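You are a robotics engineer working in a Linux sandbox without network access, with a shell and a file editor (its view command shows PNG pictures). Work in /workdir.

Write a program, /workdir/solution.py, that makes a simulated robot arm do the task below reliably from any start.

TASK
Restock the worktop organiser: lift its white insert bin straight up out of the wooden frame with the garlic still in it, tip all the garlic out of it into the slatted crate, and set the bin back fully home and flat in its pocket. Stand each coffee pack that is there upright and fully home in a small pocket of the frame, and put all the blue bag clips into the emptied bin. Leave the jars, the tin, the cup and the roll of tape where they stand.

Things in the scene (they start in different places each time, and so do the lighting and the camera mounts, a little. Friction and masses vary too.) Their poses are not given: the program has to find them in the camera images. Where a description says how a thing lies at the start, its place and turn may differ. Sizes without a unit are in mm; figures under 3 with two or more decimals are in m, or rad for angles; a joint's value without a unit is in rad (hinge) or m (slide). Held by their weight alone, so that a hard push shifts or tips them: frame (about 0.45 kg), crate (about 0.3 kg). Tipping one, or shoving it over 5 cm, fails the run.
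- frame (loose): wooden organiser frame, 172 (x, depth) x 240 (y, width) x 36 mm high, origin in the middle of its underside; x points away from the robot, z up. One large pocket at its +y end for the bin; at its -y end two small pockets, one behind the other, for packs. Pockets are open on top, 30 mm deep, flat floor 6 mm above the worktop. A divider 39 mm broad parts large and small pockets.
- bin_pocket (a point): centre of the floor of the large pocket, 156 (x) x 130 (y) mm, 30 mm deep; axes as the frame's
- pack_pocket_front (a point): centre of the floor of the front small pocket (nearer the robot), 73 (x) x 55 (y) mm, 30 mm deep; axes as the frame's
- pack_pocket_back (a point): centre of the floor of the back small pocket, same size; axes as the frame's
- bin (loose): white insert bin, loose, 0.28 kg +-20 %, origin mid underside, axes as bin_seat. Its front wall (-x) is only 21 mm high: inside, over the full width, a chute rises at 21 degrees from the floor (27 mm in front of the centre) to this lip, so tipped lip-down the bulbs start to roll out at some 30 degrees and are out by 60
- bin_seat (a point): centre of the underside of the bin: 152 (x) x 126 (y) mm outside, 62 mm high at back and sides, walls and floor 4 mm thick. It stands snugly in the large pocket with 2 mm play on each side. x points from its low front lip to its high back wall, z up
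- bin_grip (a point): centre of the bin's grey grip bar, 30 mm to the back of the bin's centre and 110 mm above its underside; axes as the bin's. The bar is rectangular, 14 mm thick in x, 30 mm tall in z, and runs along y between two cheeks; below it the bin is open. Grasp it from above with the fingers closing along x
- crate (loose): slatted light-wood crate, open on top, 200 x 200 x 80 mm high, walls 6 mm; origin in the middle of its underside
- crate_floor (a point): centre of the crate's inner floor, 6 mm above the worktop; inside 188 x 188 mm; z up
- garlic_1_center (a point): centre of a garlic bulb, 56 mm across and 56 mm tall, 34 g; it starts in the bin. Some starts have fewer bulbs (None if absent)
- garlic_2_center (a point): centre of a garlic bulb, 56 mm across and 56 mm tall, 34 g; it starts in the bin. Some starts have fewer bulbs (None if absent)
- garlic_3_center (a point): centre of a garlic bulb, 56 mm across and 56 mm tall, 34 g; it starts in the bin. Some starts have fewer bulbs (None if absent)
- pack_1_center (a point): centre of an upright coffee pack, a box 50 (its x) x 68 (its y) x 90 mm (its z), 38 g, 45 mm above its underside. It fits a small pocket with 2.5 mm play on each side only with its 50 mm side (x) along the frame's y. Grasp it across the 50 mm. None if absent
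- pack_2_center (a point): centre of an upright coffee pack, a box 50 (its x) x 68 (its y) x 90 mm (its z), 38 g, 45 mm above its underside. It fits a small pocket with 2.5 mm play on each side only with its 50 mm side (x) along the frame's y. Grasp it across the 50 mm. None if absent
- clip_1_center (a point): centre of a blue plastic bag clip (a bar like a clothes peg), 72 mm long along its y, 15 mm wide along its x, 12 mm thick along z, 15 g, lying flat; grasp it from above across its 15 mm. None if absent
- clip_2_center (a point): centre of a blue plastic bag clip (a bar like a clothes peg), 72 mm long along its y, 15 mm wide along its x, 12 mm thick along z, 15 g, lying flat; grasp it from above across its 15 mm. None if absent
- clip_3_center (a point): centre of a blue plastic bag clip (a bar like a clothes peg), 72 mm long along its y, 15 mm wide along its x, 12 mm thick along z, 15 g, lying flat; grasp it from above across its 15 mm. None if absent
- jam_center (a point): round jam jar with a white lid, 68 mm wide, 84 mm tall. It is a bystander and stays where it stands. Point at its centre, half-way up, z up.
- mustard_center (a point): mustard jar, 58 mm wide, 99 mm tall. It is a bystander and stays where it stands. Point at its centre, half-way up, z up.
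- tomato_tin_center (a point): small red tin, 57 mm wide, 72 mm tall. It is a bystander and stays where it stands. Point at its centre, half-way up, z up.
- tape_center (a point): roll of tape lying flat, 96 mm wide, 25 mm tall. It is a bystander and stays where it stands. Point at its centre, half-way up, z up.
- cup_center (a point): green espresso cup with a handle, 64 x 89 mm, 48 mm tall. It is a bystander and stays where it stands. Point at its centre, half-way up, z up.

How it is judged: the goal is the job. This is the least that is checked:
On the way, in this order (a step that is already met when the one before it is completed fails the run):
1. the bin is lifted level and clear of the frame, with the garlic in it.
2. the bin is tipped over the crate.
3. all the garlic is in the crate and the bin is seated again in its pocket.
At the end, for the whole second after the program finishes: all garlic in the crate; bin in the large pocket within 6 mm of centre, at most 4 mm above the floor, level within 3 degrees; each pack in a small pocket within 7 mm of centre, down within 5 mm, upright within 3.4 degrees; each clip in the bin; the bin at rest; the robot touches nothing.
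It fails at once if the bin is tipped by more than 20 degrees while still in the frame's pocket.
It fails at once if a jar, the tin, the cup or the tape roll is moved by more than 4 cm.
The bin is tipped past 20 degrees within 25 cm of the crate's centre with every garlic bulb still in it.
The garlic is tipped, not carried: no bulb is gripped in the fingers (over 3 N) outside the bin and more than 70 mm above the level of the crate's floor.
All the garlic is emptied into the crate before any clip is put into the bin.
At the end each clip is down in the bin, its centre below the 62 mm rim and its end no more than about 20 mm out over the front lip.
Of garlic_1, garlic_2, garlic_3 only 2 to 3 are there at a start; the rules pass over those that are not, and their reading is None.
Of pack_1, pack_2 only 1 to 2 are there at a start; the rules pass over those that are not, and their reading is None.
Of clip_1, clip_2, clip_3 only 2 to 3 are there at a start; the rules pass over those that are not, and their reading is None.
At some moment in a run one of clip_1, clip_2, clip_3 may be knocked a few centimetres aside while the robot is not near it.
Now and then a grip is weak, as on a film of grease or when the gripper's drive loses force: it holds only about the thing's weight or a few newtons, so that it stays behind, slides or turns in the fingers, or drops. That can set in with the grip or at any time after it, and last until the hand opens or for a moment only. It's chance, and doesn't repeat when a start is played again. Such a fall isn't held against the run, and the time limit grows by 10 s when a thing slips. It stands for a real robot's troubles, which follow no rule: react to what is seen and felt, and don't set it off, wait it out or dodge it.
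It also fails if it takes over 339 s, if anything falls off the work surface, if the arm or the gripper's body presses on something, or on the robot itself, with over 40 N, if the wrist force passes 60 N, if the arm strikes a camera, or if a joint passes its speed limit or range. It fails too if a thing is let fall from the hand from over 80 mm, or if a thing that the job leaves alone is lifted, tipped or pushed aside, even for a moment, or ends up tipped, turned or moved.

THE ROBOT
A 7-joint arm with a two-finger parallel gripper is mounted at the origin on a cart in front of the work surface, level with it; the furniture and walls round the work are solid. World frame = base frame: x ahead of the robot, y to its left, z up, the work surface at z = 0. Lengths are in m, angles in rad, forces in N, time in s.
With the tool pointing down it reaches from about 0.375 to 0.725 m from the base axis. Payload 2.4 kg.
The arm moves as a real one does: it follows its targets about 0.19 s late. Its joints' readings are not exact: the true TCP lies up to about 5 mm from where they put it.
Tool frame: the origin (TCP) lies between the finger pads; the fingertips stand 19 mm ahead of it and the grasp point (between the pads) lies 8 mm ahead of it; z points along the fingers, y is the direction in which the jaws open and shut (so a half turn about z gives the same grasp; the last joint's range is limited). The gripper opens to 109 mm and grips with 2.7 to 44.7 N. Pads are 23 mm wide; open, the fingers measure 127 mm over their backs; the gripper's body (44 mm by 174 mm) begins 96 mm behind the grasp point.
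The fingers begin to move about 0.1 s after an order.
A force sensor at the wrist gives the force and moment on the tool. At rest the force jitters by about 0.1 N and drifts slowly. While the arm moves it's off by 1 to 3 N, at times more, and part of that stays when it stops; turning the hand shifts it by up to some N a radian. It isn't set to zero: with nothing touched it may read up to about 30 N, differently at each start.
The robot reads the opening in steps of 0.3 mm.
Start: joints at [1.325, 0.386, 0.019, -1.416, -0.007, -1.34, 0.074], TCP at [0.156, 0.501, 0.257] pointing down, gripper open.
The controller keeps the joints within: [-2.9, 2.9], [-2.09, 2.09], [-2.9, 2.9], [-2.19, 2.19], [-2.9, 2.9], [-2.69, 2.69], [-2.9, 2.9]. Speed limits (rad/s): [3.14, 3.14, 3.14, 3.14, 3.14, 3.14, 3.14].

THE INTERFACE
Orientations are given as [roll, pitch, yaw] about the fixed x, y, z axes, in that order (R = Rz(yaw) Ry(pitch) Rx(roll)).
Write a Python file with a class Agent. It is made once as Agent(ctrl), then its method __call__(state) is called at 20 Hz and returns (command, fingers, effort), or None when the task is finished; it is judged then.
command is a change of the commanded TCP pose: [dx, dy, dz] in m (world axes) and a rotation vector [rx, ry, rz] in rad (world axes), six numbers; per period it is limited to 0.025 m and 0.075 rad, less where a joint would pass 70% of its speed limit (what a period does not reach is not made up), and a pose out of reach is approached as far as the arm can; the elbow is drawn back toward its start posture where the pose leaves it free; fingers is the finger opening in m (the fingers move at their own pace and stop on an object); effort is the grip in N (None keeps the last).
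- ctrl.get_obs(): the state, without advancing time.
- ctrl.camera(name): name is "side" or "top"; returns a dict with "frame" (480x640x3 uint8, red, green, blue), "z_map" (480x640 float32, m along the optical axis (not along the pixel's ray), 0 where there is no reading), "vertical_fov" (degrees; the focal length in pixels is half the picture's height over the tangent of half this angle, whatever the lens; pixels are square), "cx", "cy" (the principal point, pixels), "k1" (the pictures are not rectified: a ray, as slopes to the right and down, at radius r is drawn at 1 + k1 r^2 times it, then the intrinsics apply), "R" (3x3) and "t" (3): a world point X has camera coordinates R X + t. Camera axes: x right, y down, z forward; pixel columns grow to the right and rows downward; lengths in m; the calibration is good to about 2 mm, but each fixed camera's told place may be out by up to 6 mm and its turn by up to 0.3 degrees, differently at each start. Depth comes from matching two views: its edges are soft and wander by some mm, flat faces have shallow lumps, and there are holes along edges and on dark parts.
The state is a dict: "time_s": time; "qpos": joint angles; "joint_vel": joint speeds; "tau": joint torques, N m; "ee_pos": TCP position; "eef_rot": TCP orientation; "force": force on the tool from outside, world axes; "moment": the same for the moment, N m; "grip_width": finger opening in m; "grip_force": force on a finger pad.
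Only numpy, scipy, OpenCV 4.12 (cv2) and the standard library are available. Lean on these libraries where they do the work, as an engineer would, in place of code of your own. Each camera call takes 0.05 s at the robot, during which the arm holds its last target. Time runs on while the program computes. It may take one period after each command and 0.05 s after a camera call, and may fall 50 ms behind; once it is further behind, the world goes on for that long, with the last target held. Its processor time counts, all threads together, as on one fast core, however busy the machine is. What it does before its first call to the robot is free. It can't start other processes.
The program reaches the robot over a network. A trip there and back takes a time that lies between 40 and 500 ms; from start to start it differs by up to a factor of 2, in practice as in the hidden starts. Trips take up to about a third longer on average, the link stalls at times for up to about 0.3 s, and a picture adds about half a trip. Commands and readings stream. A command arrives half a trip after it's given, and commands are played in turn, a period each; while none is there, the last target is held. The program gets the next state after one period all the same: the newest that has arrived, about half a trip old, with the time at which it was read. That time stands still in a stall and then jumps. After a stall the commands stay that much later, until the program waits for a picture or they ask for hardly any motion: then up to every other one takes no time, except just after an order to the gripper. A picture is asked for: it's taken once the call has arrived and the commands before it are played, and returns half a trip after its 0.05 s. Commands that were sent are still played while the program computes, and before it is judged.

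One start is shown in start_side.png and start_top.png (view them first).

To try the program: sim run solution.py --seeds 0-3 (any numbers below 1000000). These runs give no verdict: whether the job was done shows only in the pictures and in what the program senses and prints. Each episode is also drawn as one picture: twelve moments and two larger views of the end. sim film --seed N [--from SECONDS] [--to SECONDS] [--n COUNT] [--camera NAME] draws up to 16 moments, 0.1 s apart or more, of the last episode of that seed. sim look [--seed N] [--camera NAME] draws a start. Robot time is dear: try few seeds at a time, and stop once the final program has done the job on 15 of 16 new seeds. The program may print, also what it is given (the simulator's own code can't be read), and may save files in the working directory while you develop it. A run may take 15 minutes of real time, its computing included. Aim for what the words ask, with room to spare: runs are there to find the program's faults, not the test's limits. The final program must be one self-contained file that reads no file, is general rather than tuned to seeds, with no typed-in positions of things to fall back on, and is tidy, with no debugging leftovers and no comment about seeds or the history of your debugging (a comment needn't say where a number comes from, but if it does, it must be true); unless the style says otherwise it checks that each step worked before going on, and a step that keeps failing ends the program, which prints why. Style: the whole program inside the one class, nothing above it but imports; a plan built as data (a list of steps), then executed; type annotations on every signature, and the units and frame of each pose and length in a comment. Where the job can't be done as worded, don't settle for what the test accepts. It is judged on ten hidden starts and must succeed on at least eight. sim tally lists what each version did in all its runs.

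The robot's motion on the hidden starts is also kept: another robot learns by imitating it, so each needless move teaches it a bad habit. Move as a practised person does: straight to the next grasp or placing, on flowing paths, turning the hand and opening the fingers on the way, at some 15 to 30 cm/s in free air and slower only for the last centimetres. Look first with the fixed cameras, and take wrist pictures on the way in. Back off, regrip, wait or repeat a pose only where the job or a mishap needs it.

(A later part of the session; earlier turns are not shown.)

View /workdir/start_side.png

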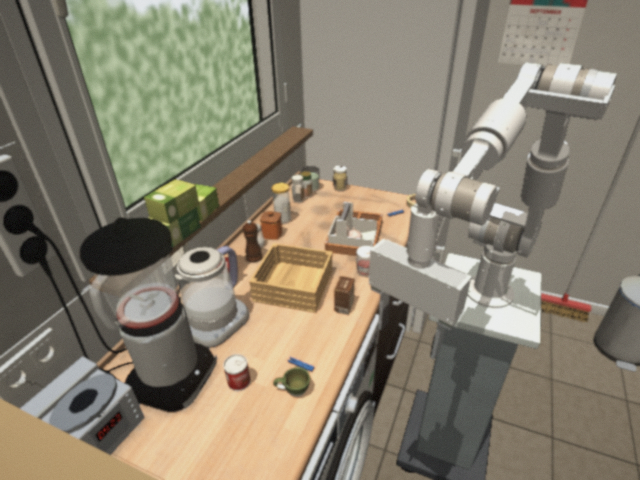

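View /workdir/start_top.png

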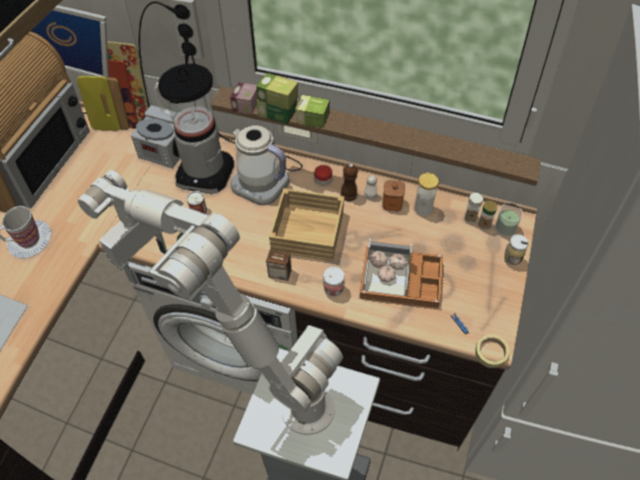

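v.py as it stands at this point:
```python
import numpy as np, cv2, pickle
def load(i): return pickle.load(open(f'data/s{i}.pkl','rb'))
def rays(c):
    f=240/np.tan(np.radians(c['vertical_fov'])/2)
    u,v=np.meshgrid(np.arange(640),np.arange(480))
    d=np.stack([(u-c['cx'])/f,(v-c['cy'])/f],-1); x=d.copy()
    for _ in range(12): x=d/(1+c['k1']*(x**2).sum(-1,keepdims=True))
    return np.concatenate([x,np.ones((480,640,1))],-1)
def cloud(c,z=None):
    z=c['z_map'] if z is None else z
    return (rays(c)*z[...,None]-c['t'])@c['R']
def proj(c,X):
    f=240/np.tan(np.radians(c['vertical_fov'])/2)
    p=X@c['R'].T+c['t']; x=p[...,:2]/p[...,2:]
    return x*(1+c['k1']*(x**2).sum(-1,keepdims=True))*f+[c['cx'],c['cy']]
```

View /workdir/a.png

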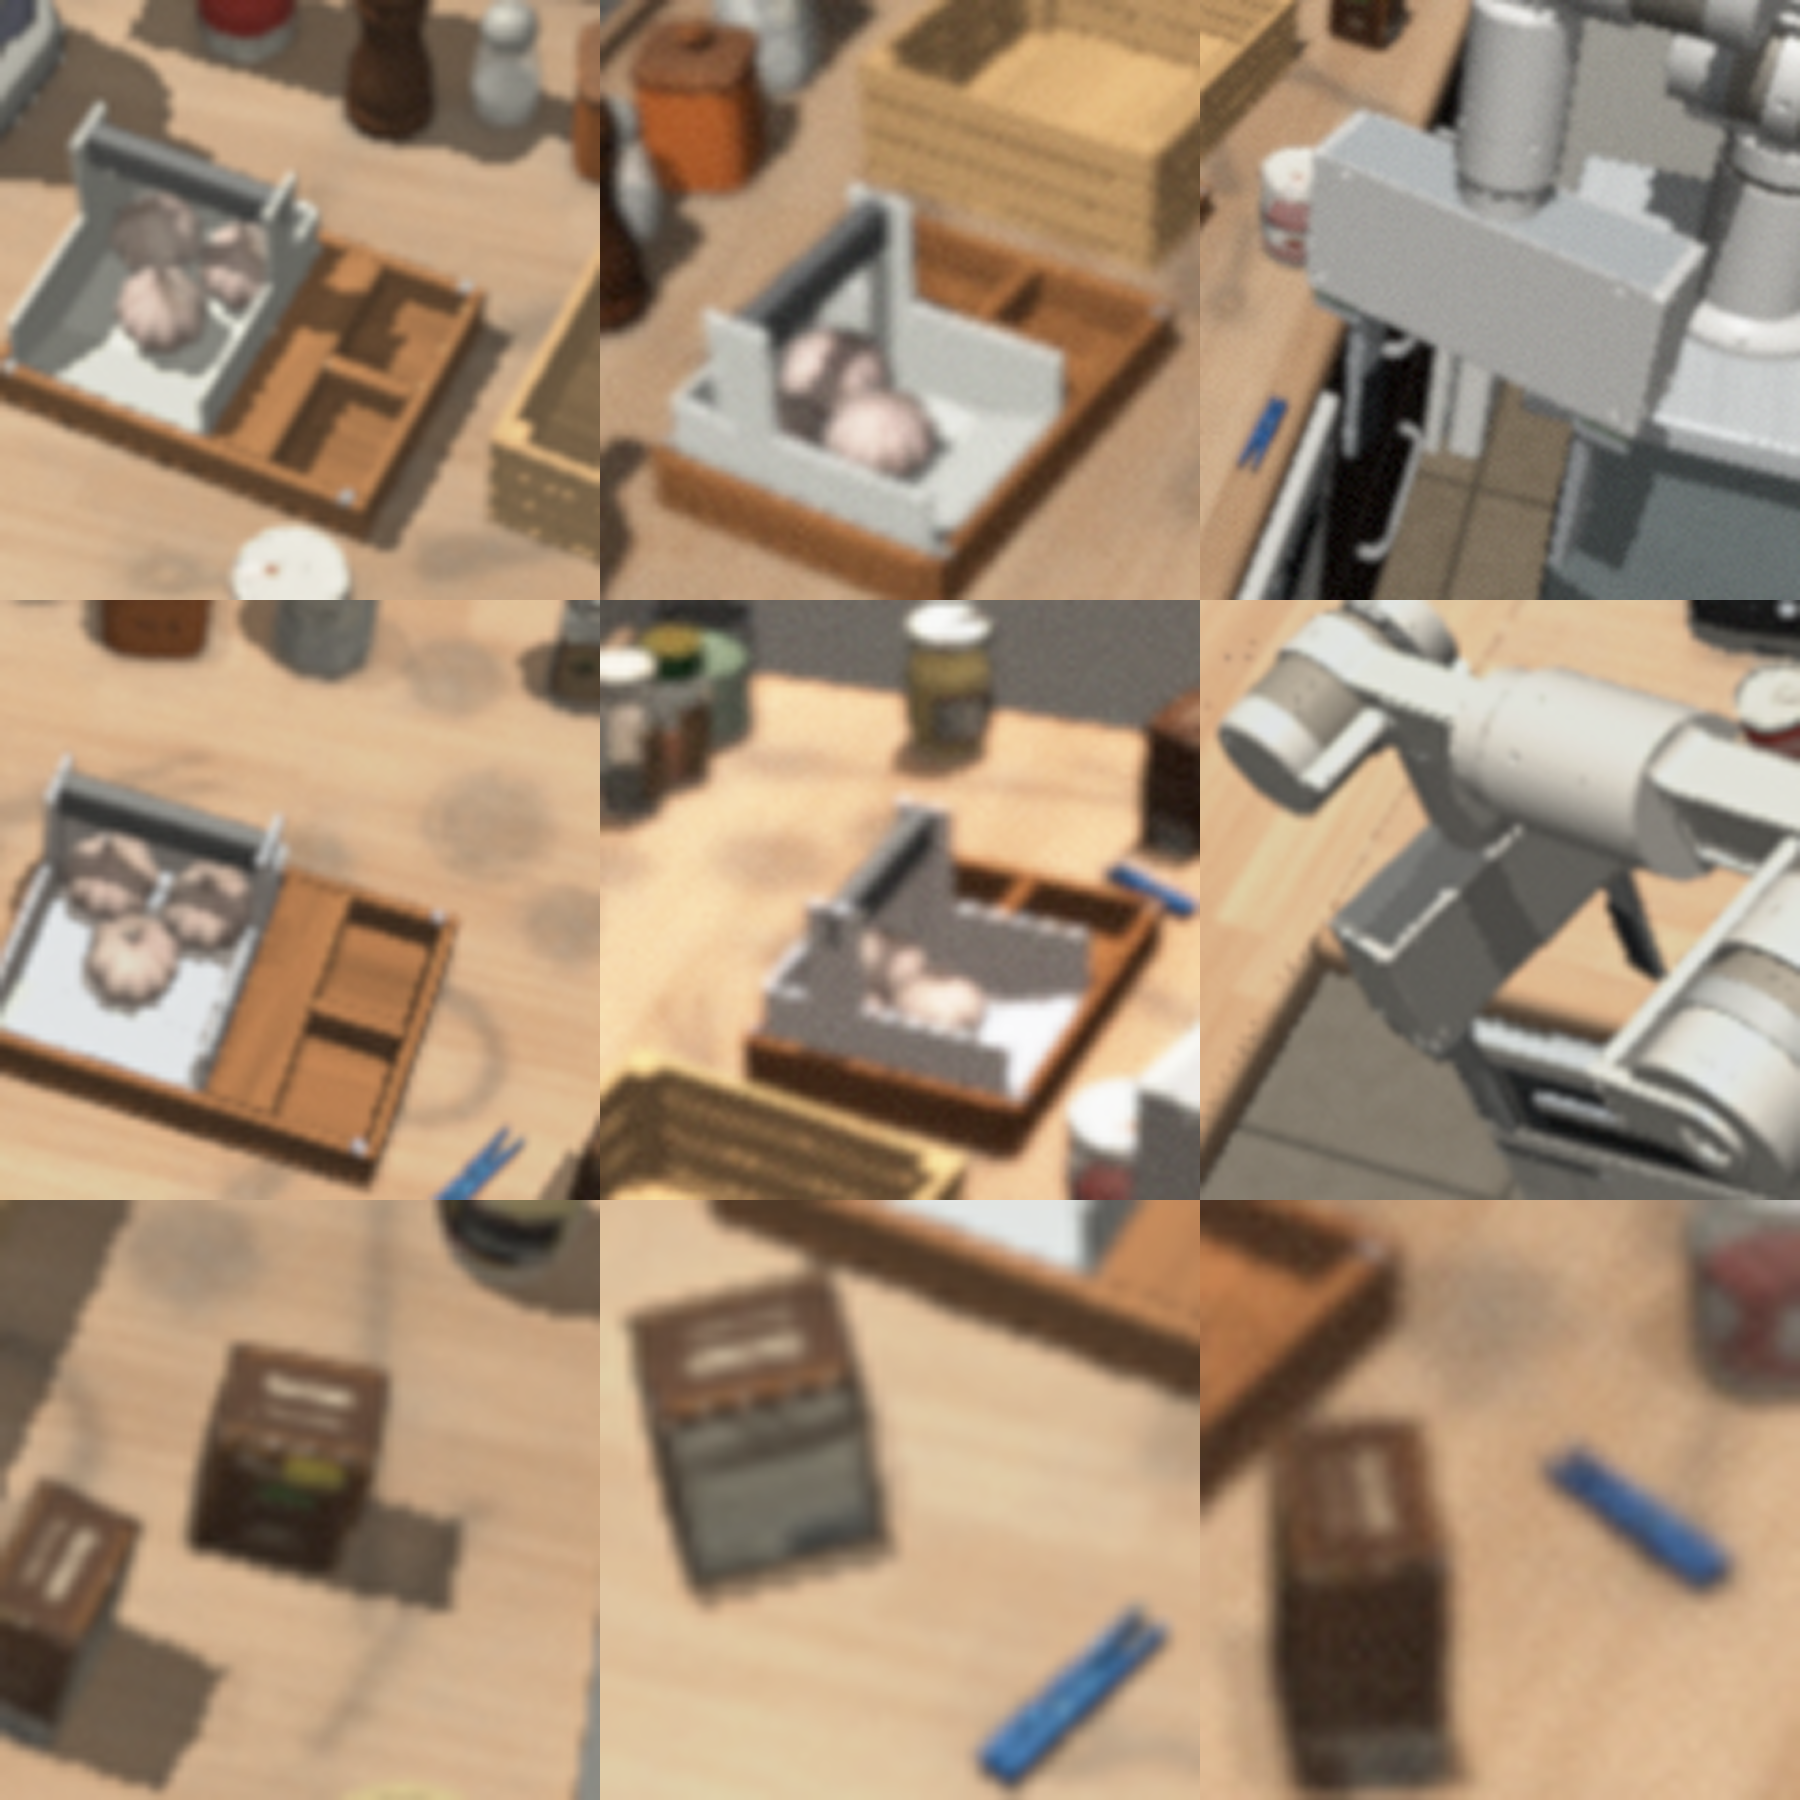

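```bash
cd /workdir; cat > probe.py <<'E'
import numpy as np, pickle, time
from scipy.spatial.transform import Rotation as Ro, Slerp
class Agent:
    def __init__(s, ctrl):
        s.c=ctrl; s.g=s.run(); s.log=[]; s.pics=[]
    def __call__(s, st):
        s.st=st
        r=next(s.g,None)
        s.log.append((st,s.p.copy(),s.R.as_matrix()))
        if r is None: pickle.dump((s.log,s.pics),open('/workdir/data/probe_%d.pkl'%int(abs(s.pics[0][1]['t'][0])*1e5),'wb'))
        return r
    def move(s,p,yaw,tilt=0,az=0):
        p=np.array(p); R=Ro.from_rotvec(-tilt*np.array([-np.sin(az),np.cos(az),0]))*Ro.from_euler('xyz',[np.pi,0,yaw])
        p0,R0=s.p,s.R; rv=(R*R0.inv()).as_rotvec()
        n=int(max(np.linalg.norm(p-p0)/.22,np.linalg.norm(rv)/.8,.5)*20)
        for i in range(1,n+1):
            u=i/n;u=u*u*(3-2*u); q=p0+(p-p0)*u; Q=Ro.from_rotvec(rv*u)*R0
            c=np.r_[q-s.p,(Q*s.R.inv()).as_rotvec()]; s.p,s.R=q,Q
            yield c,s.w,20
        for i in range(12): yield np.zeros(6),s.w,20
        a,b=s.c.camera('top'),s.c.camera('side'); st=s.c.get_obs(); s.pics.append((st,a,b))
        print(p,yaw,tilt,np.round(st['qpos'],2),np.round((st['ee_pos']-p)*1000,1),np.round((Ro.from_euler('xyz',st['eef_rot'])*R.inv()).as_rotvec()*1000,1),np.round(st['force'],1))
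    def run(s):
        s.p=s.st['ee_pos'].copy(); s.R=Ro.from_euler('xyz',s.st['eef_rot']); s.w=.06
        s.pics.append((s.st,s.c.camera('top'),s.c.camera('side')))
        h=np.pi/2
        yield from s.move([.45,.33,.22],h)
        yield from s.move([.6,.17,.18],h)
        yield from s.move([.55,.05,.18],0)
        yield from s.move([.55,-.25,.18],0)
        yield from s.move([.58,-.12,.18],h)
        yield from s.move([.6,-.15,.25],h,.6)
        yield from s.move([.6,-.15,.25],h,1.05)
        yield from s.move([.6,-.05,.28],h+.7,.9,.7)
E
sim run probe.py --seeds 2,5; ls data pics
```

```text
seed 2: ran (20.22 s)
  peaks (forces smoothed over 0.04 s; joint_speed as a share of its limit): {'wrist_N': 1.46, 'joint_speed': 0.68}
  printed:
    [0.45 0.33 0.22] 1.5707963267948966 0 [ 0.7   0.48 -0.   -1.38 -0.   -1.28 -0.88] [1.3 0.2 1.2] [ 1.3 -3.6  1. ] [ -0.3  -3.7 -14.7]
    [0.6  0.17 0.18] 1.5707963267948966 0 [ 0.32  0.64  0.03 -1.21 -0.02 -1.28 -1.23] [1.7 0.2 1.3] [ 1.5 -4.   0.7] [ -0.   -3.6 -14.2]
    [0.55 0.05 0.18] 0 0 [ 0.29  0.54 -0.21 -1.43  0.11 -1.19  0.06] [1.3 0.1 1.3] [-3.5 -1.3  0.5] [ -0.4  -3.8 -14.4]
    [ 0.55 -0.25  0.18] 0 0 [-0.32  0.62 -0.08 -1.27  0.04 -1.26 -0.4 ] [ 1.6 -0.   0.4] [-3.3 -0.2  0.8] [ -0.5  -4.  -14.6]
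    [ 0.58 -0.12  0.18] 1.5707963267948966 0 [-0.27  0.55  0.21 -1.37 -0.11 -1.23 -1.62] [1.2 0.1 1.4] [ 1.2 -3.5  0.7] [ -0.6  -3.9 -14.3]
    [ 0.6  -0.15  0.25] 1.5707963267948966 0.6 [-0.39  0.25  0.16 -1.77  0.2  -0.55 -1.96] [1.  1.1 0.8] [ 0.9 -2.6  2.8] [ -0.6  -3.8 -13.9]
    [ 0.6  -0.15  0.25] 1.5707963267948966 1.05 [-1.02  0.18  0.79 -2.06  1.06 -0.14 -2.88] [4.2 4.7 1.1] [ 10.8 133.6  16.4] [ -0.5  -4.2 -14.3]
    [ 0.6  -0.05  0.28] 2.2707963267948967 0.9 [-0.96  0.29  0.81 -1.73  0.56 -0.81 -2.82] [4.1 5.2 1. ] [-76.1 110.7  15.4] [ -0.5  -3.2 -13.9]
seed 5: ran (20.46 s, 0.07 s of it while the program computed)
  peaks (forces smoothed over 0.04 s; joint_speed as a share of its limit): {'wrist_N': 2.71, 'joint_speed': 0.65}
  printed:
    [0.45 0.33 0.22] 1.5707963267948966 0 [ 0.7   0.48 -0.   -1.38 -0.   -1.28 -0.88] [1.4 0.2 1.2] [ 1.5 -3.7  0.7] [  2.  -11.7  -2.3]
    [0.6  0.17 0.18] 1.5707963267948966 0 [ 0.32  0.64  0.03 -1.21 -0.02 -1.28 -1.23] [1.7 0.4 1.3] [ 1.6 -4.1  0.9] [  2.6 -11.9  -2.1]
    [0.55 0.05 0.18] 0 0 [ 0.29  0.54 -0.21 -1.43  0.11 -1.19  0.07] [1.3 0.1 1.2] [-3.6 -1.3  0.5] [  2.8 -11.8  -2.3]
    [ 0.55 -0.25  0.18] 0 0 [-0.32  0.62 -0.08 -1.27  0.04 -1.26 -0.4 ] [1.7 0.1 0.5] [-3.3 -0.4  0.7] [  2.9 -11.8  -2. ]
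    [ 0.58 -0.12  0.18] 1.5707963267948966 0 [-0.27  0.55  0.21 -1.37 -0.11 -1.23 -1.62] [1.2 0.1 1.4] [ 1.3 -3.5  0.8] [  2.4 -12.   -2.4]
    [ 0.6  -0.15  0.25] 1.5707963267948966 0.6 [-0.39  0.25  0.16 -1.77  0.2  -0.55 -1.96] [0.9 0.9 0.8] [ 1.  -2.7  2.2] [  1.8 -11.7  -2.7]
    [ 0.6  -0.15  0.25] 1.5707963267948966 1.05 [-1.02  0.18  0.79 -2.06  1.06 -0.14 -2.88] [4.2 4.7 1.1] [ 10.8 133.6  16.4] [  1.8 -12.2  -2.4]
    [ 0.6  -0.05  0.28] 2.2707963267948967 0.9 [-0.96  0.29  0.81 -1.73  0.56 -0.81 -2.82] [4.1 5.3 1.1] [-76.  110.8  15.5] [  1.7 -12.5  -2.8]
seed 2 drawn, picture: /workdir/pics/film_10_2.png
seed 5 drawn, picture: /workdir/pics/film_10_5.png
2 run
data:
probe_5190.pkl
probe_5790.pkl
s0.pkl
s1.pkl
s2.pkl
s3.pkl
s4.pkl
s5.pkl
s6.pkl
s7.pkl

pics:
film_10_2.png
film_10_5.png
```

```bash
cd /workdir; cat > kin.py <<'E'
import numpy as np,pickle
from scipy.spatial.transform import Rotation as Ro
from scipy.optimize import least_squares
np.set_printoptions(precision=4,suppress=True,linewidth=150)
log,pics=pickle.load(open('data/probe_5190.pkl','rb'))
Q=np.array([l[0]['qpos'] for l in log]);P=np.array([l[0]['ee_pos'] for l in log]);R=Ro.from_euler('xyz',[l[0]['eef_rot'] for l in log])
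import itertools
def chain(sg):
    Rs=[];r=Ro.identity(len(Q))
    for j in range(7):
        r=r*Ro.from_euler('zy'[j%2],(sg[j]*Q[:,j])[:,None]);Rs.append(r)
    return Rs
best=sorted((((chain(sg)[-1].inv()*R).as_matrix().std(0).sum(),sg) for sg in itertools.product([1,-1],repeat=7)))[:3];print(best)
Rs=chain(best[0][1]);print((Rs[-1].inv()*R).as_matrix().mean(0))
A=np.concatenate([np.tile(np.eye(3),(len(Q),1,1))]+[r.as_matrix() for r in Rs],2).reshape(-1,24)
cols=[2,3,4,6,8,9,10,12,14,15,16,18,20,21,22]
s=np.linalg.lstsq(A[:,cols],P.ravel(),rcond=None)[0];x=np.zeros(24);x[cols]=s;print(x.reshape(8,3),(A@x-P.ravel()).std())
for l in log[:75:2]: print(l[0]['time_s'],l[0]['ee_pos'],l[1],l[0]['force'],l[0]['grip_width'])
E
python3 kin.py
```

View /workdir/pics/film_10_2.png

```text
[(np.float64(1.3423442065827773e-15), (1, 1, 1, -1, 1, -1, 1)), (np.float64(1.4026724744504904), (1, 1, 1, 1, -1, -1, -1)), (np.float64(1.6414984911488517), (1, -1, 1, 1, 1, 1, 1))]
[[-1. -0.  0.]
 [ 0. -1.  0.]
 [ 0.  0.  1.]]
[[ 0.      0.      0.2257]
 [-0.      0.0637  0.    ]
 [ 0.      0.      0.4676]
 [-0.     -0.0632  0.    ]
 [-0.      0.      0.356 ]
 [ 0.     -0.0361  0.    ]
 [-0.      0.      0.3195]
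 [-0.     -0.      0.    ]] 2.816056265534796e-16
0.0 [0.1542 0.5013 0.2562] [0.1551 0.5008 0.2561] [ -0.3922  -3.5407 -14.2307] 0.10888500000000001
0.525 [0.1543 0.5013 0.2562] [0.162  0.4968 0.2553] [ -0.5213  -3.7731 -14.2212] 0.10888500000000001
0.6 [0.1543 0.5013 0.2563] [0.1748 0.4894 0.2537] [ -0.2832  -3.6884 -14.513 ] 0.10888500000000001
0.725 [0.1544 0.5012 0.2566] [0.1927 0.4791 0.2515] [ -0.5779  -3.8412 -14.2795] 0.099705
0.8083 [0.1567 0.5    0.2567] [0.2145 0.4664 0.2488] [ -0.3561  -3.2732 -12.5462] 0.08823
0.925 [0.1699 0.493  0.2554] [0.2395 0.4519 0.2458] [ -1.1218  -3.5974 -13.5629] 0.071145
1.025 [0.1856 0.4843 0.2537] [0.2666 0.4362 0.2425] [ -0.5244  -3.4232 -13.2332] 0.061455
1.125 [0.2055 0.4731 0.2513] [0.295  0.4198 0.239 ] [ -0.6077  -3.5808 -13.6935] 0.060180000000000004
1.2333 [0.231  0.4588 0.2483] [0.3235 0.4033 0.2355] [ -1.6449  -4.4752 -13.8945] 0.059925000000000006
1.3333 [0.257  0.4439 0.2458] [0.3514 0.3871 0.2321] [ -0.1576  -4.833  -16.4115] 0.059925000000000006
1.4333 [0.2847 0.4279 0.2438] [0.3775 0.372  0.2289] [  0.0858  -4.1717 -15.9504] 0.059925000000000006
1.525 [0.3099 0.4123 0.24  ] [0.4011 0.3583 0.226 ] [  0.5849  -3.304  -16.5254] 0.059925000000000006
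1.625 [0.3367 0.3948 0.2362] [0.421  0.3468 0.2235] [ -0.0129  -4.3951 -15.6961] 0.059925000000000006
1.725 [0.3641 0.3795 0.2329] [0.4365 0.3378 0.2217] [ -0.0784  -4.7742 -15.5475] 0.059925000000000006
1.825 [0.3905 0.364  0.2299] [0.4465 0.332  0.2204] [  0.8731  -3.2926 -15.4756] 0.059925000000000006
1.925 [0.4119 0.3512 0.2274] [0.45 0.33 0.22] [ -1.8106  -4.1948 -14.0196] 0.059925000000000006
2.0333 [0.4303 0.3401 0.2251] [0.45 0.33 0.22] [ -0.099   -3.3032 -14.5215] 0.059925000000000006
2.1 [0.4388 0.3349 0.224 ] [0.45 0.33 0.22] [  0.3946  -3.7673 -14.8283] 0.059925000000000006
2.225 [0.4478 0.3299 0.2227] [0.45 0.33 0.22] [ -0.3687  -3.3352 -14.4977] 0.059925000000000006
2.3333 [0.4501 0.3296 0.2221] [0.45 0.33 0.22] [ -0.4928  -3.3889 -13.9243] 0.059925000000000006
2.425 [0.4507 0.3299 0.2217] [0.45 0.33 0.22] [ -0.3099  -3.2246 -14.0025] 0.059925000000000006
2.5167 [0.4509 0.3302 0.2215] [0.45 0.33 0.22] [ -0.4869  -3.7116 -14.6271] 0.059925000000000006
3.0667 [0.4513 0.3301 0.2213] [0.4542 0.3255 0.2189] [ -0.1534  -3.624  -14.441 ] 0.059925000000000006
3.1583 [0.4513 0.3302 0.2212] [0.4656 0.3134 0.2158] [ -0.2223  -3.6172 -14.278 ] 0.059925000000000006
3.2583 [0.4514 0.3301 0.2212] [0.4824 0.2954 0.2114] [ -0.1775  -3.782  -14.5536] 0.059925000000000006
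3.3583 [0.4516 0.3298 0.2205] [0.5028 0.2737 0.2059] [ -2.0552  -1.5547 -13.7979] 0.059925000000000006
3.4583 [0.4594 0.3211 0.2184] [0.525 0.25  0.2  ] [ -0.9255  -2.6418 -13.8328] 0.059925000000000006
3.5583 [0.4732 0.3065 0.2149] [0.5472 0.2263 0.1941] [  0.2385  -2.3604 -14.4589] 0.059925000000000006
3.65 [0.4896 0.2894 0.2107] [0.5676 0.2046 0.1886] [ -0.4376  -4.648  -14.394 ] 0.059925000000000006
3.7583 [0.5118 0.2659 0.2048] [0.5844 0.1866 0.1842] [ -1.1337  -2.6885 -13.8326] 0.059925000000000006
3.8667 [0.5356 0.2406 0.1986] [0.5958 0.1745 0.1811] [ -0.728   -3.8125 -12.866 ] 0.059925000000000006
3.9667 [0.5576 0.2176 0.1931] [0.6  0.17 0.18] [  0.4625  -2.7887 -14.5048] 0.059925000000000006
4.0667 [0.5769 0.1951 0.1882] [0.6  0.17 0.18] [  1.9565  -5.3507 -15.3974] 0.059925000000000006
4.1417 [0.5874 0.1836 0.1851] [0.6  0.17 0.18] [ -0.9596  -3.982  -14.3224] 0.059925000000000006
4.2583 [0.5972 0.1725 0.1823] [0.6  0.17 0.18] [  1.2001  -4.3449 -14.3077] 0.059925000000000006
4.3667 [0.6001 0.1704 0.1815] [0.6  0.17 0.18] [ -0.2455  -3.7504 -14.1973] 0.059925000000000006
4.4417 [0.6008 0.1704 0.1815] [0.6  0.17 0.18] [  0.1186  -3.3511 -14.1328] 0.059925000000000006
4.5667 [0.6011 0.1706 0.1814] [0.6  0.17 0.18] [ -0.0471  -3.2255 -13.8519] 0.059925000000000006
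```

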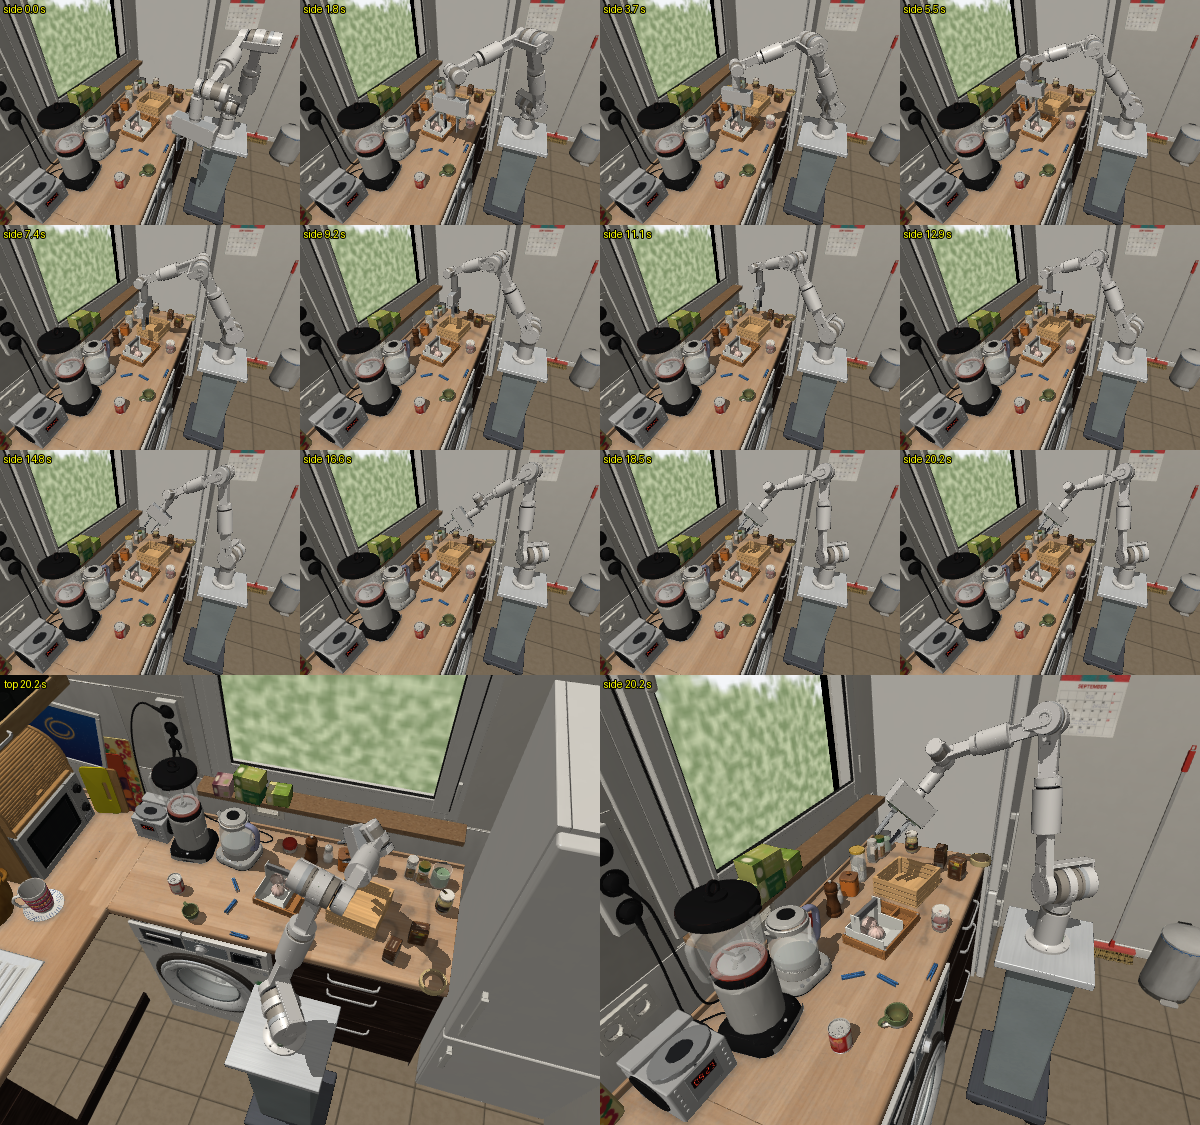

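```bash
cd /workdir; cat > ik.py <<'E'
import numpy as np,pickle
from scipy.spatial.transform import Rotation as Ro
np.set_printoptions(precision=2,suppress=True,linewidth=170)
L=np.array([[0,.0637,0],[0,0,.4676],[0,-.0632,0],[0,0,.356],[0,-.0361,0],[0,0,.3195],[0,0,0]]);sg=[1,1,1,-1,1,-1,1]
q0=np.array([1.325,0.386,0.019,-1.416,-0.007,-1.34,0.074])
def fk(q):
    p=np.array([0,0,.2257]);R=np.eye(3);ax=[];ps=[]
    for j in range(7):
        c,s=np.cos(q[j]*sg[j]),np.sin(q[j]*sg[j])
        ax.append(R[:,2-j%2]*sg[j]);ps.append(p)
        R=R@(np.array([[c,-s,0],[s,c,0],[0,0,1]]) if j%2==0 else np.array([[c,0,s],[0,1,0],[-s,0,c]]));p=p+R@L[j]
    ax=np.array(ax);return p,R@np.diag([-1,-1,1]),np.r_[np.cross(ax,p-np.array(ps)).T,ax.T]
def step(q,p,R,k):
    for i in range(3):
        a,B,J=fk(q);e=np.r_[p-a,Ro.from_matrix(R@B.T).as_rotvec()]
        Ji=J.T@np.linalg.inv(J@J.T+1e-4*np.eye(6));q=q+Ji@e+(i==0)*k*(np.eye(7)-Ji@J)@(q0-q)
    return q
if __name__=='__main__':
    log,pics=pickle.load(open('data/probe_5190.pkl','rb'))
    for k in(.02,.05,.1,.2,.5):
        q=q0;Q=[]
        for l in log: q=step(q,l[1],l[2],k);Q.append(q)
        Q=np.array(Q);T=np.array([l[0]['qpos'] for l in log]);print(k,[np.round(abs(Q[:200]-T[d:200+d]).mean(),4) for d in(5,6,7,8)])
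    for c in([.6,.15],[.62,.1],[.55,.2],[.55,-.18],[.6,-.3]):
      for az in(-110,-90,-70,-45,0,45,70,90,110):
        a=np.radians(az);q=q0;p0,R0,_=fk(q0);Q=[]
        for u in np.linspace(0,1,40): q=step(q,p0+(np.r_[c,.22]-p0)*u,Ro.from_euler('xyz',[np.pi,0,1.27+(a+.3)*u]).as_matrix(),.1)
        for i,t in enumerate(np.r_[np.zeros(15),np.linspace(0,1.08,30)]):
            B=Ro.from_euler('z',a)*Ro.from_euler('y',-t)
            p=np.r_[c,.075]+.03*np.array([np.cos(a),np.sin(a),0])+B.apply([.106,0,.095])
            q=step(q,p,(B*Ro.from_euler('xyz',[np.pi,0,np.pi/2])).as_matrix(),.1)
            if i>14:Q.append(q)
        Q=np.array(Q);print(c,az,q,'min q6 %.2f'%abs(Q[:,5]).min(),'rate %.2f'%(abs(np.diff(Q,axis=0)).max()*20))
E
python3 ik.py
python3 - <<'E'
from v import *
from scipy.spatial.transform import Rotation as Ro
import itertools
rows=[]
for f in('5190',):
  log,pics=pickle.load(open(f'data/probe_{f}.pkl','rb'))
  for k in(1,2):
    r=[]
    for pc in pics[:6]:
        st,c=pc[0],pc[k];R=Ro.from_euler('xyz',st['eef_rot']);p=st['ee_pos']
        u,v=proj(c,p+[0,0,.04]).astype(int);h=75
        im=cv2.resize(c['frame'][v-h:v+h,u-h:u+h,::-1],None,fx=4,fy=4,interpolation=cv2.INTER_CUBIC)
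        for X in list(itertools.product([-.022,.022],[-.087,.087],[-.088,-.17]))+[(0,st['grip_width']/2*s,.019) for s in(1,-1)]:
            a=(proj(c,p+R.apply(X))-[u-h,v-h]+.5)*4-.5;cv2.circle(im,tuple(a.round().astype(int)),2,(0,0,255),-1)
        r.append(im)
    rows+=[np.hstack(r[:3]),np.hstack(r[3:])]
cv2.imwrite('a.png',np.vstack(rows[:2]));cv2.imwrite('b.png',np.vstack(rows[2:]))
E
```

View /workdir/a.png

View /workdir/b.png

```text
0.02 [np.float64(0.0479), np.float64(0.0444), np.float64(0.0421), np.float64(0.0444)]
0.05 [np.float64(0.045), np.float64(0.0414), np.float64(0.0388), np.float64(0.041)]
0.1 [np.float64(0.0456), np.float64(0.0422), np.float64(0.0395), np.float64(0.0416)]
0.2 [np.float64(0.0463), np.float64(0.0429), np.float64(0.0403), np.float64(0.0424)]
0.5 [np.float64(0.0468), np.float64(0.0434), np.float64(0.0409), np.float64(0.043)]
[0.6, 0.15] -110 [ 0.57  1.44 -0.37 -0.07 -0.55 -2.37  0.46] min q6 1.18 rate 3.61
[0.6, 0.15] -90 [ 0.81  1.14 -0.47 -0.83 -0.5  -1.79  0.51] min q6 1.24 rate 0.67
[0.6, 0.15] -70 [ 1.    0.98 -0.57 -1.26 -0.59 -1.35  0.47] min q6 1.21 rate 0.70
[0.6, 0.15] -45 [ 1.21  0.88 -0.77 -1.69 -0.78 -0.77  0.49] min q6 0.77 rate 1.02
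[0.6, 0.15] 0 [ 1.22  0.82 -1.04 -2.15 -0.11  0.48 -0.71] min q6 0.04 rate 2.34
[0.6, 0.15] 45 [-1.13  0.62  1.57 -2.22  0.51  0.07 -2.78] min q6 0.00 rate 3.37
[0.6, 0.15] 70 [-0.68  0.57  0.7  -1.77  0.97 -0.86 -3.55] min q6 0.81 rate 1.30
[0.6, 0.15] 90 [-0.64  0.75  0.78 -1.46  0.64 -1.19 -3.42] min q6 1.12 rate 0.77
[0.6, 0.15] 110 [-0.53  0.94  0.88 -1.11  0.39 -1.57 -3.36] min q6 1.26 rate 0.68
[0.62, 0.1] -110 [ 0.54  1.36 -0.38 -0.26 -0.53 -2.23  0.48] min q6 1.21 rate 1.79
[0.62, 0.1] -90 [ 0.76  1.12 -0.5  -0.9  -0.51 -1.69  0.48] min q6 1.27 rate 0.66
[0.62, 0.1] -70 [ 0.94  0.97 -0.6  -1.31 -0.6  -1.24  0.45] min q6 1.17 rate 0.71
[0.62, 0.1] -45 [ 1.16  0.91 -0.86 -1.74 -0.77 -0.62  0.45] min q6 0.62 rate 1.11
[0.62, 0.1] 0 [ 1.03  0.72 -0.92 -2.16 -0.12  0.54 -0.87] min q6 0.02 rate 2.61
[0.62, 0.1] 45 [-1.13  0.6   1.34 -2.08  1.06 -0.19 -3.44] min q6 0.19 rate 2.49
[0.62, 0.1] 70 [-0.73  0.63  0.7  -1.67  0.87 -0.94 -3.5 ] min q6 0.90 rate 1.11
[0.62, 0.1] 90 [-0.68  0.81  0.78 -1.35  0.57 -1.29 -3.4 ] min q6 1.20 rate 0.70
[0.62, 0.1] 110 [-0.55  1.    0.88 -0.96  0.34 -1.69 -3.35] min q6 1.26 rate 0.68
[0.55, 0.2] -110 [ 0.71  1.31 -0.36 -0.37 -0.43 -2.3   0.65] min q6 1.12 rate 1.56
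[0.55, 0.2] -90 [ 0.91  1.11 -0.46 -0.88 -0.46 -1.84  0.58] min q6 1.17 rate 0.73
[0.55, 0.2] -70 [ 1.1   0.97 -0.54 -1.27 -0.56 -1.44  0.53] min q6 1.20 rate 0.73
[0.55, 0.2] -45 [ 1.31  0.84 -0.69 -1.7  -0.77 -0.92  0.55] min q6 0.90 rate 0.96
[0.55, 0.2] 0 [ 1.47  0.93 -1.17 -2.2  -0.13  0.41 -0.51] min q6 0.03 rate 2.52
[0.55, 0.2] 45 [-1.11  0.57  1.72 -2.36  0.61  0.24 -2.73] min q6 0.00 rate 4.69
[0.55, 0.2] 70 [-0.46  0.47  0.46 -1.9   1.21 -0.9  -3.72] min q6 0.73 rate 1.69
[0.55, 0.2] 90 [-0.53  0.63  0.64 -1.64  0.82 -1.12 -3.56] min q6 1.02 rate 0.99
[0.55, 0.2] 110 [-0.5   0.82  0.81 -1.34  0.51 -1.42 -3.45] min q6 1.20 rate 0.73
[0.55, -0.18] -110 [ 0.47  1.02 -0.66 -1.24 -0.46 -1.43  0.48] min q6 1.20 rate 0.73
[0.55, -0.18] -90 [ 0.66  0.94 -0.79 -1.58 -0.56 -1.    0.44] min q6 0.97 rate 0.82
[0.55, -0.18] -70 [ 0.85  0.97 -1.05 -1.88 -0.62 -0.46  0.37] min q6 0.46 rate 1.13
[0.55, -0.18] -45 [ 0.87  1.01 -1.22 -2.15 -0.14  0.26 -0.35] min q6 0.01 rate 1.73
[0.55, -0.18] 0 [-0.52  0.32 -0.16 -2.2   2.06 -0.71 -4.06] min q6 0.13 rate 9.93
[0.55, -0.18] 45 [-0.91  0.57  0.16 -1.68  1.11 -1.22 -3.74] min q6 0.98 rate 1.21
[0.55, -0.18] 70 [-0.99  0.76  0.44 -1.33  0.73 -1.5  -3.61] min q6 1.19 rate 0.77
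[0.55, -0.18] 90 [-0.95  0.93  0.65 -1.01  0.47 -1.8  -3.54] min q6 1.15 rate 0.78
[0.55, -0.18] 110 [-0.8   1.12  0.83 -0.61  0.24 -2.2  -3.52] min q6 1.09 rate 1.12
[0.6, -0.3] -110 [ 0.23  1.09 -0.63 -1.05 -0.51 -1.38  0.36] min q6 1.29 rate 0.64
[0.6, -0.3] -90 [ 0.41  1.   -0.79 -1.44 -0.59 -0.87  0.32] min q6 0.87 rate 1.11
[0.6, -0.3] -70 [ 0.56  1.05 -1.07 -1.74 -0.52 -0.27  0.17] min q6 0.27 rate 3.15
[0.6, -0.3] -45 [ 0.48  0.93 -1.07 -1.99 -0.18  0.35 -0.53] min q6 0.02 rate 4.70
[0.6, -0.3] 0 [-0.32  1.85  0.52  1.95  0.17 -2.29 -2.12] min q6 1.94 rate 5.83
[0.6, -0.3] 45 [-1.17  0.77  0.55 -1.33  0.77 -1.21 -3.43] min q6 1.15 rate 0.79
[0.6, -0.3] 70 [-1.07  1.03  0.72 -0.79  0.45 -1.72 -3.34] min q6 1.36 rate 0.63
[0.6, -0.3] 90 [-0.88  1.33  2.01 -0.03 -0.82 -2.46 -3.22] min q6 1.26 rate 10.79
[0.6, -0.3] 110 [-0.8   2.1   5.46  0.66 -6.49 -3.24 -6.3 ] min q6 1.19 rate 75.37
```

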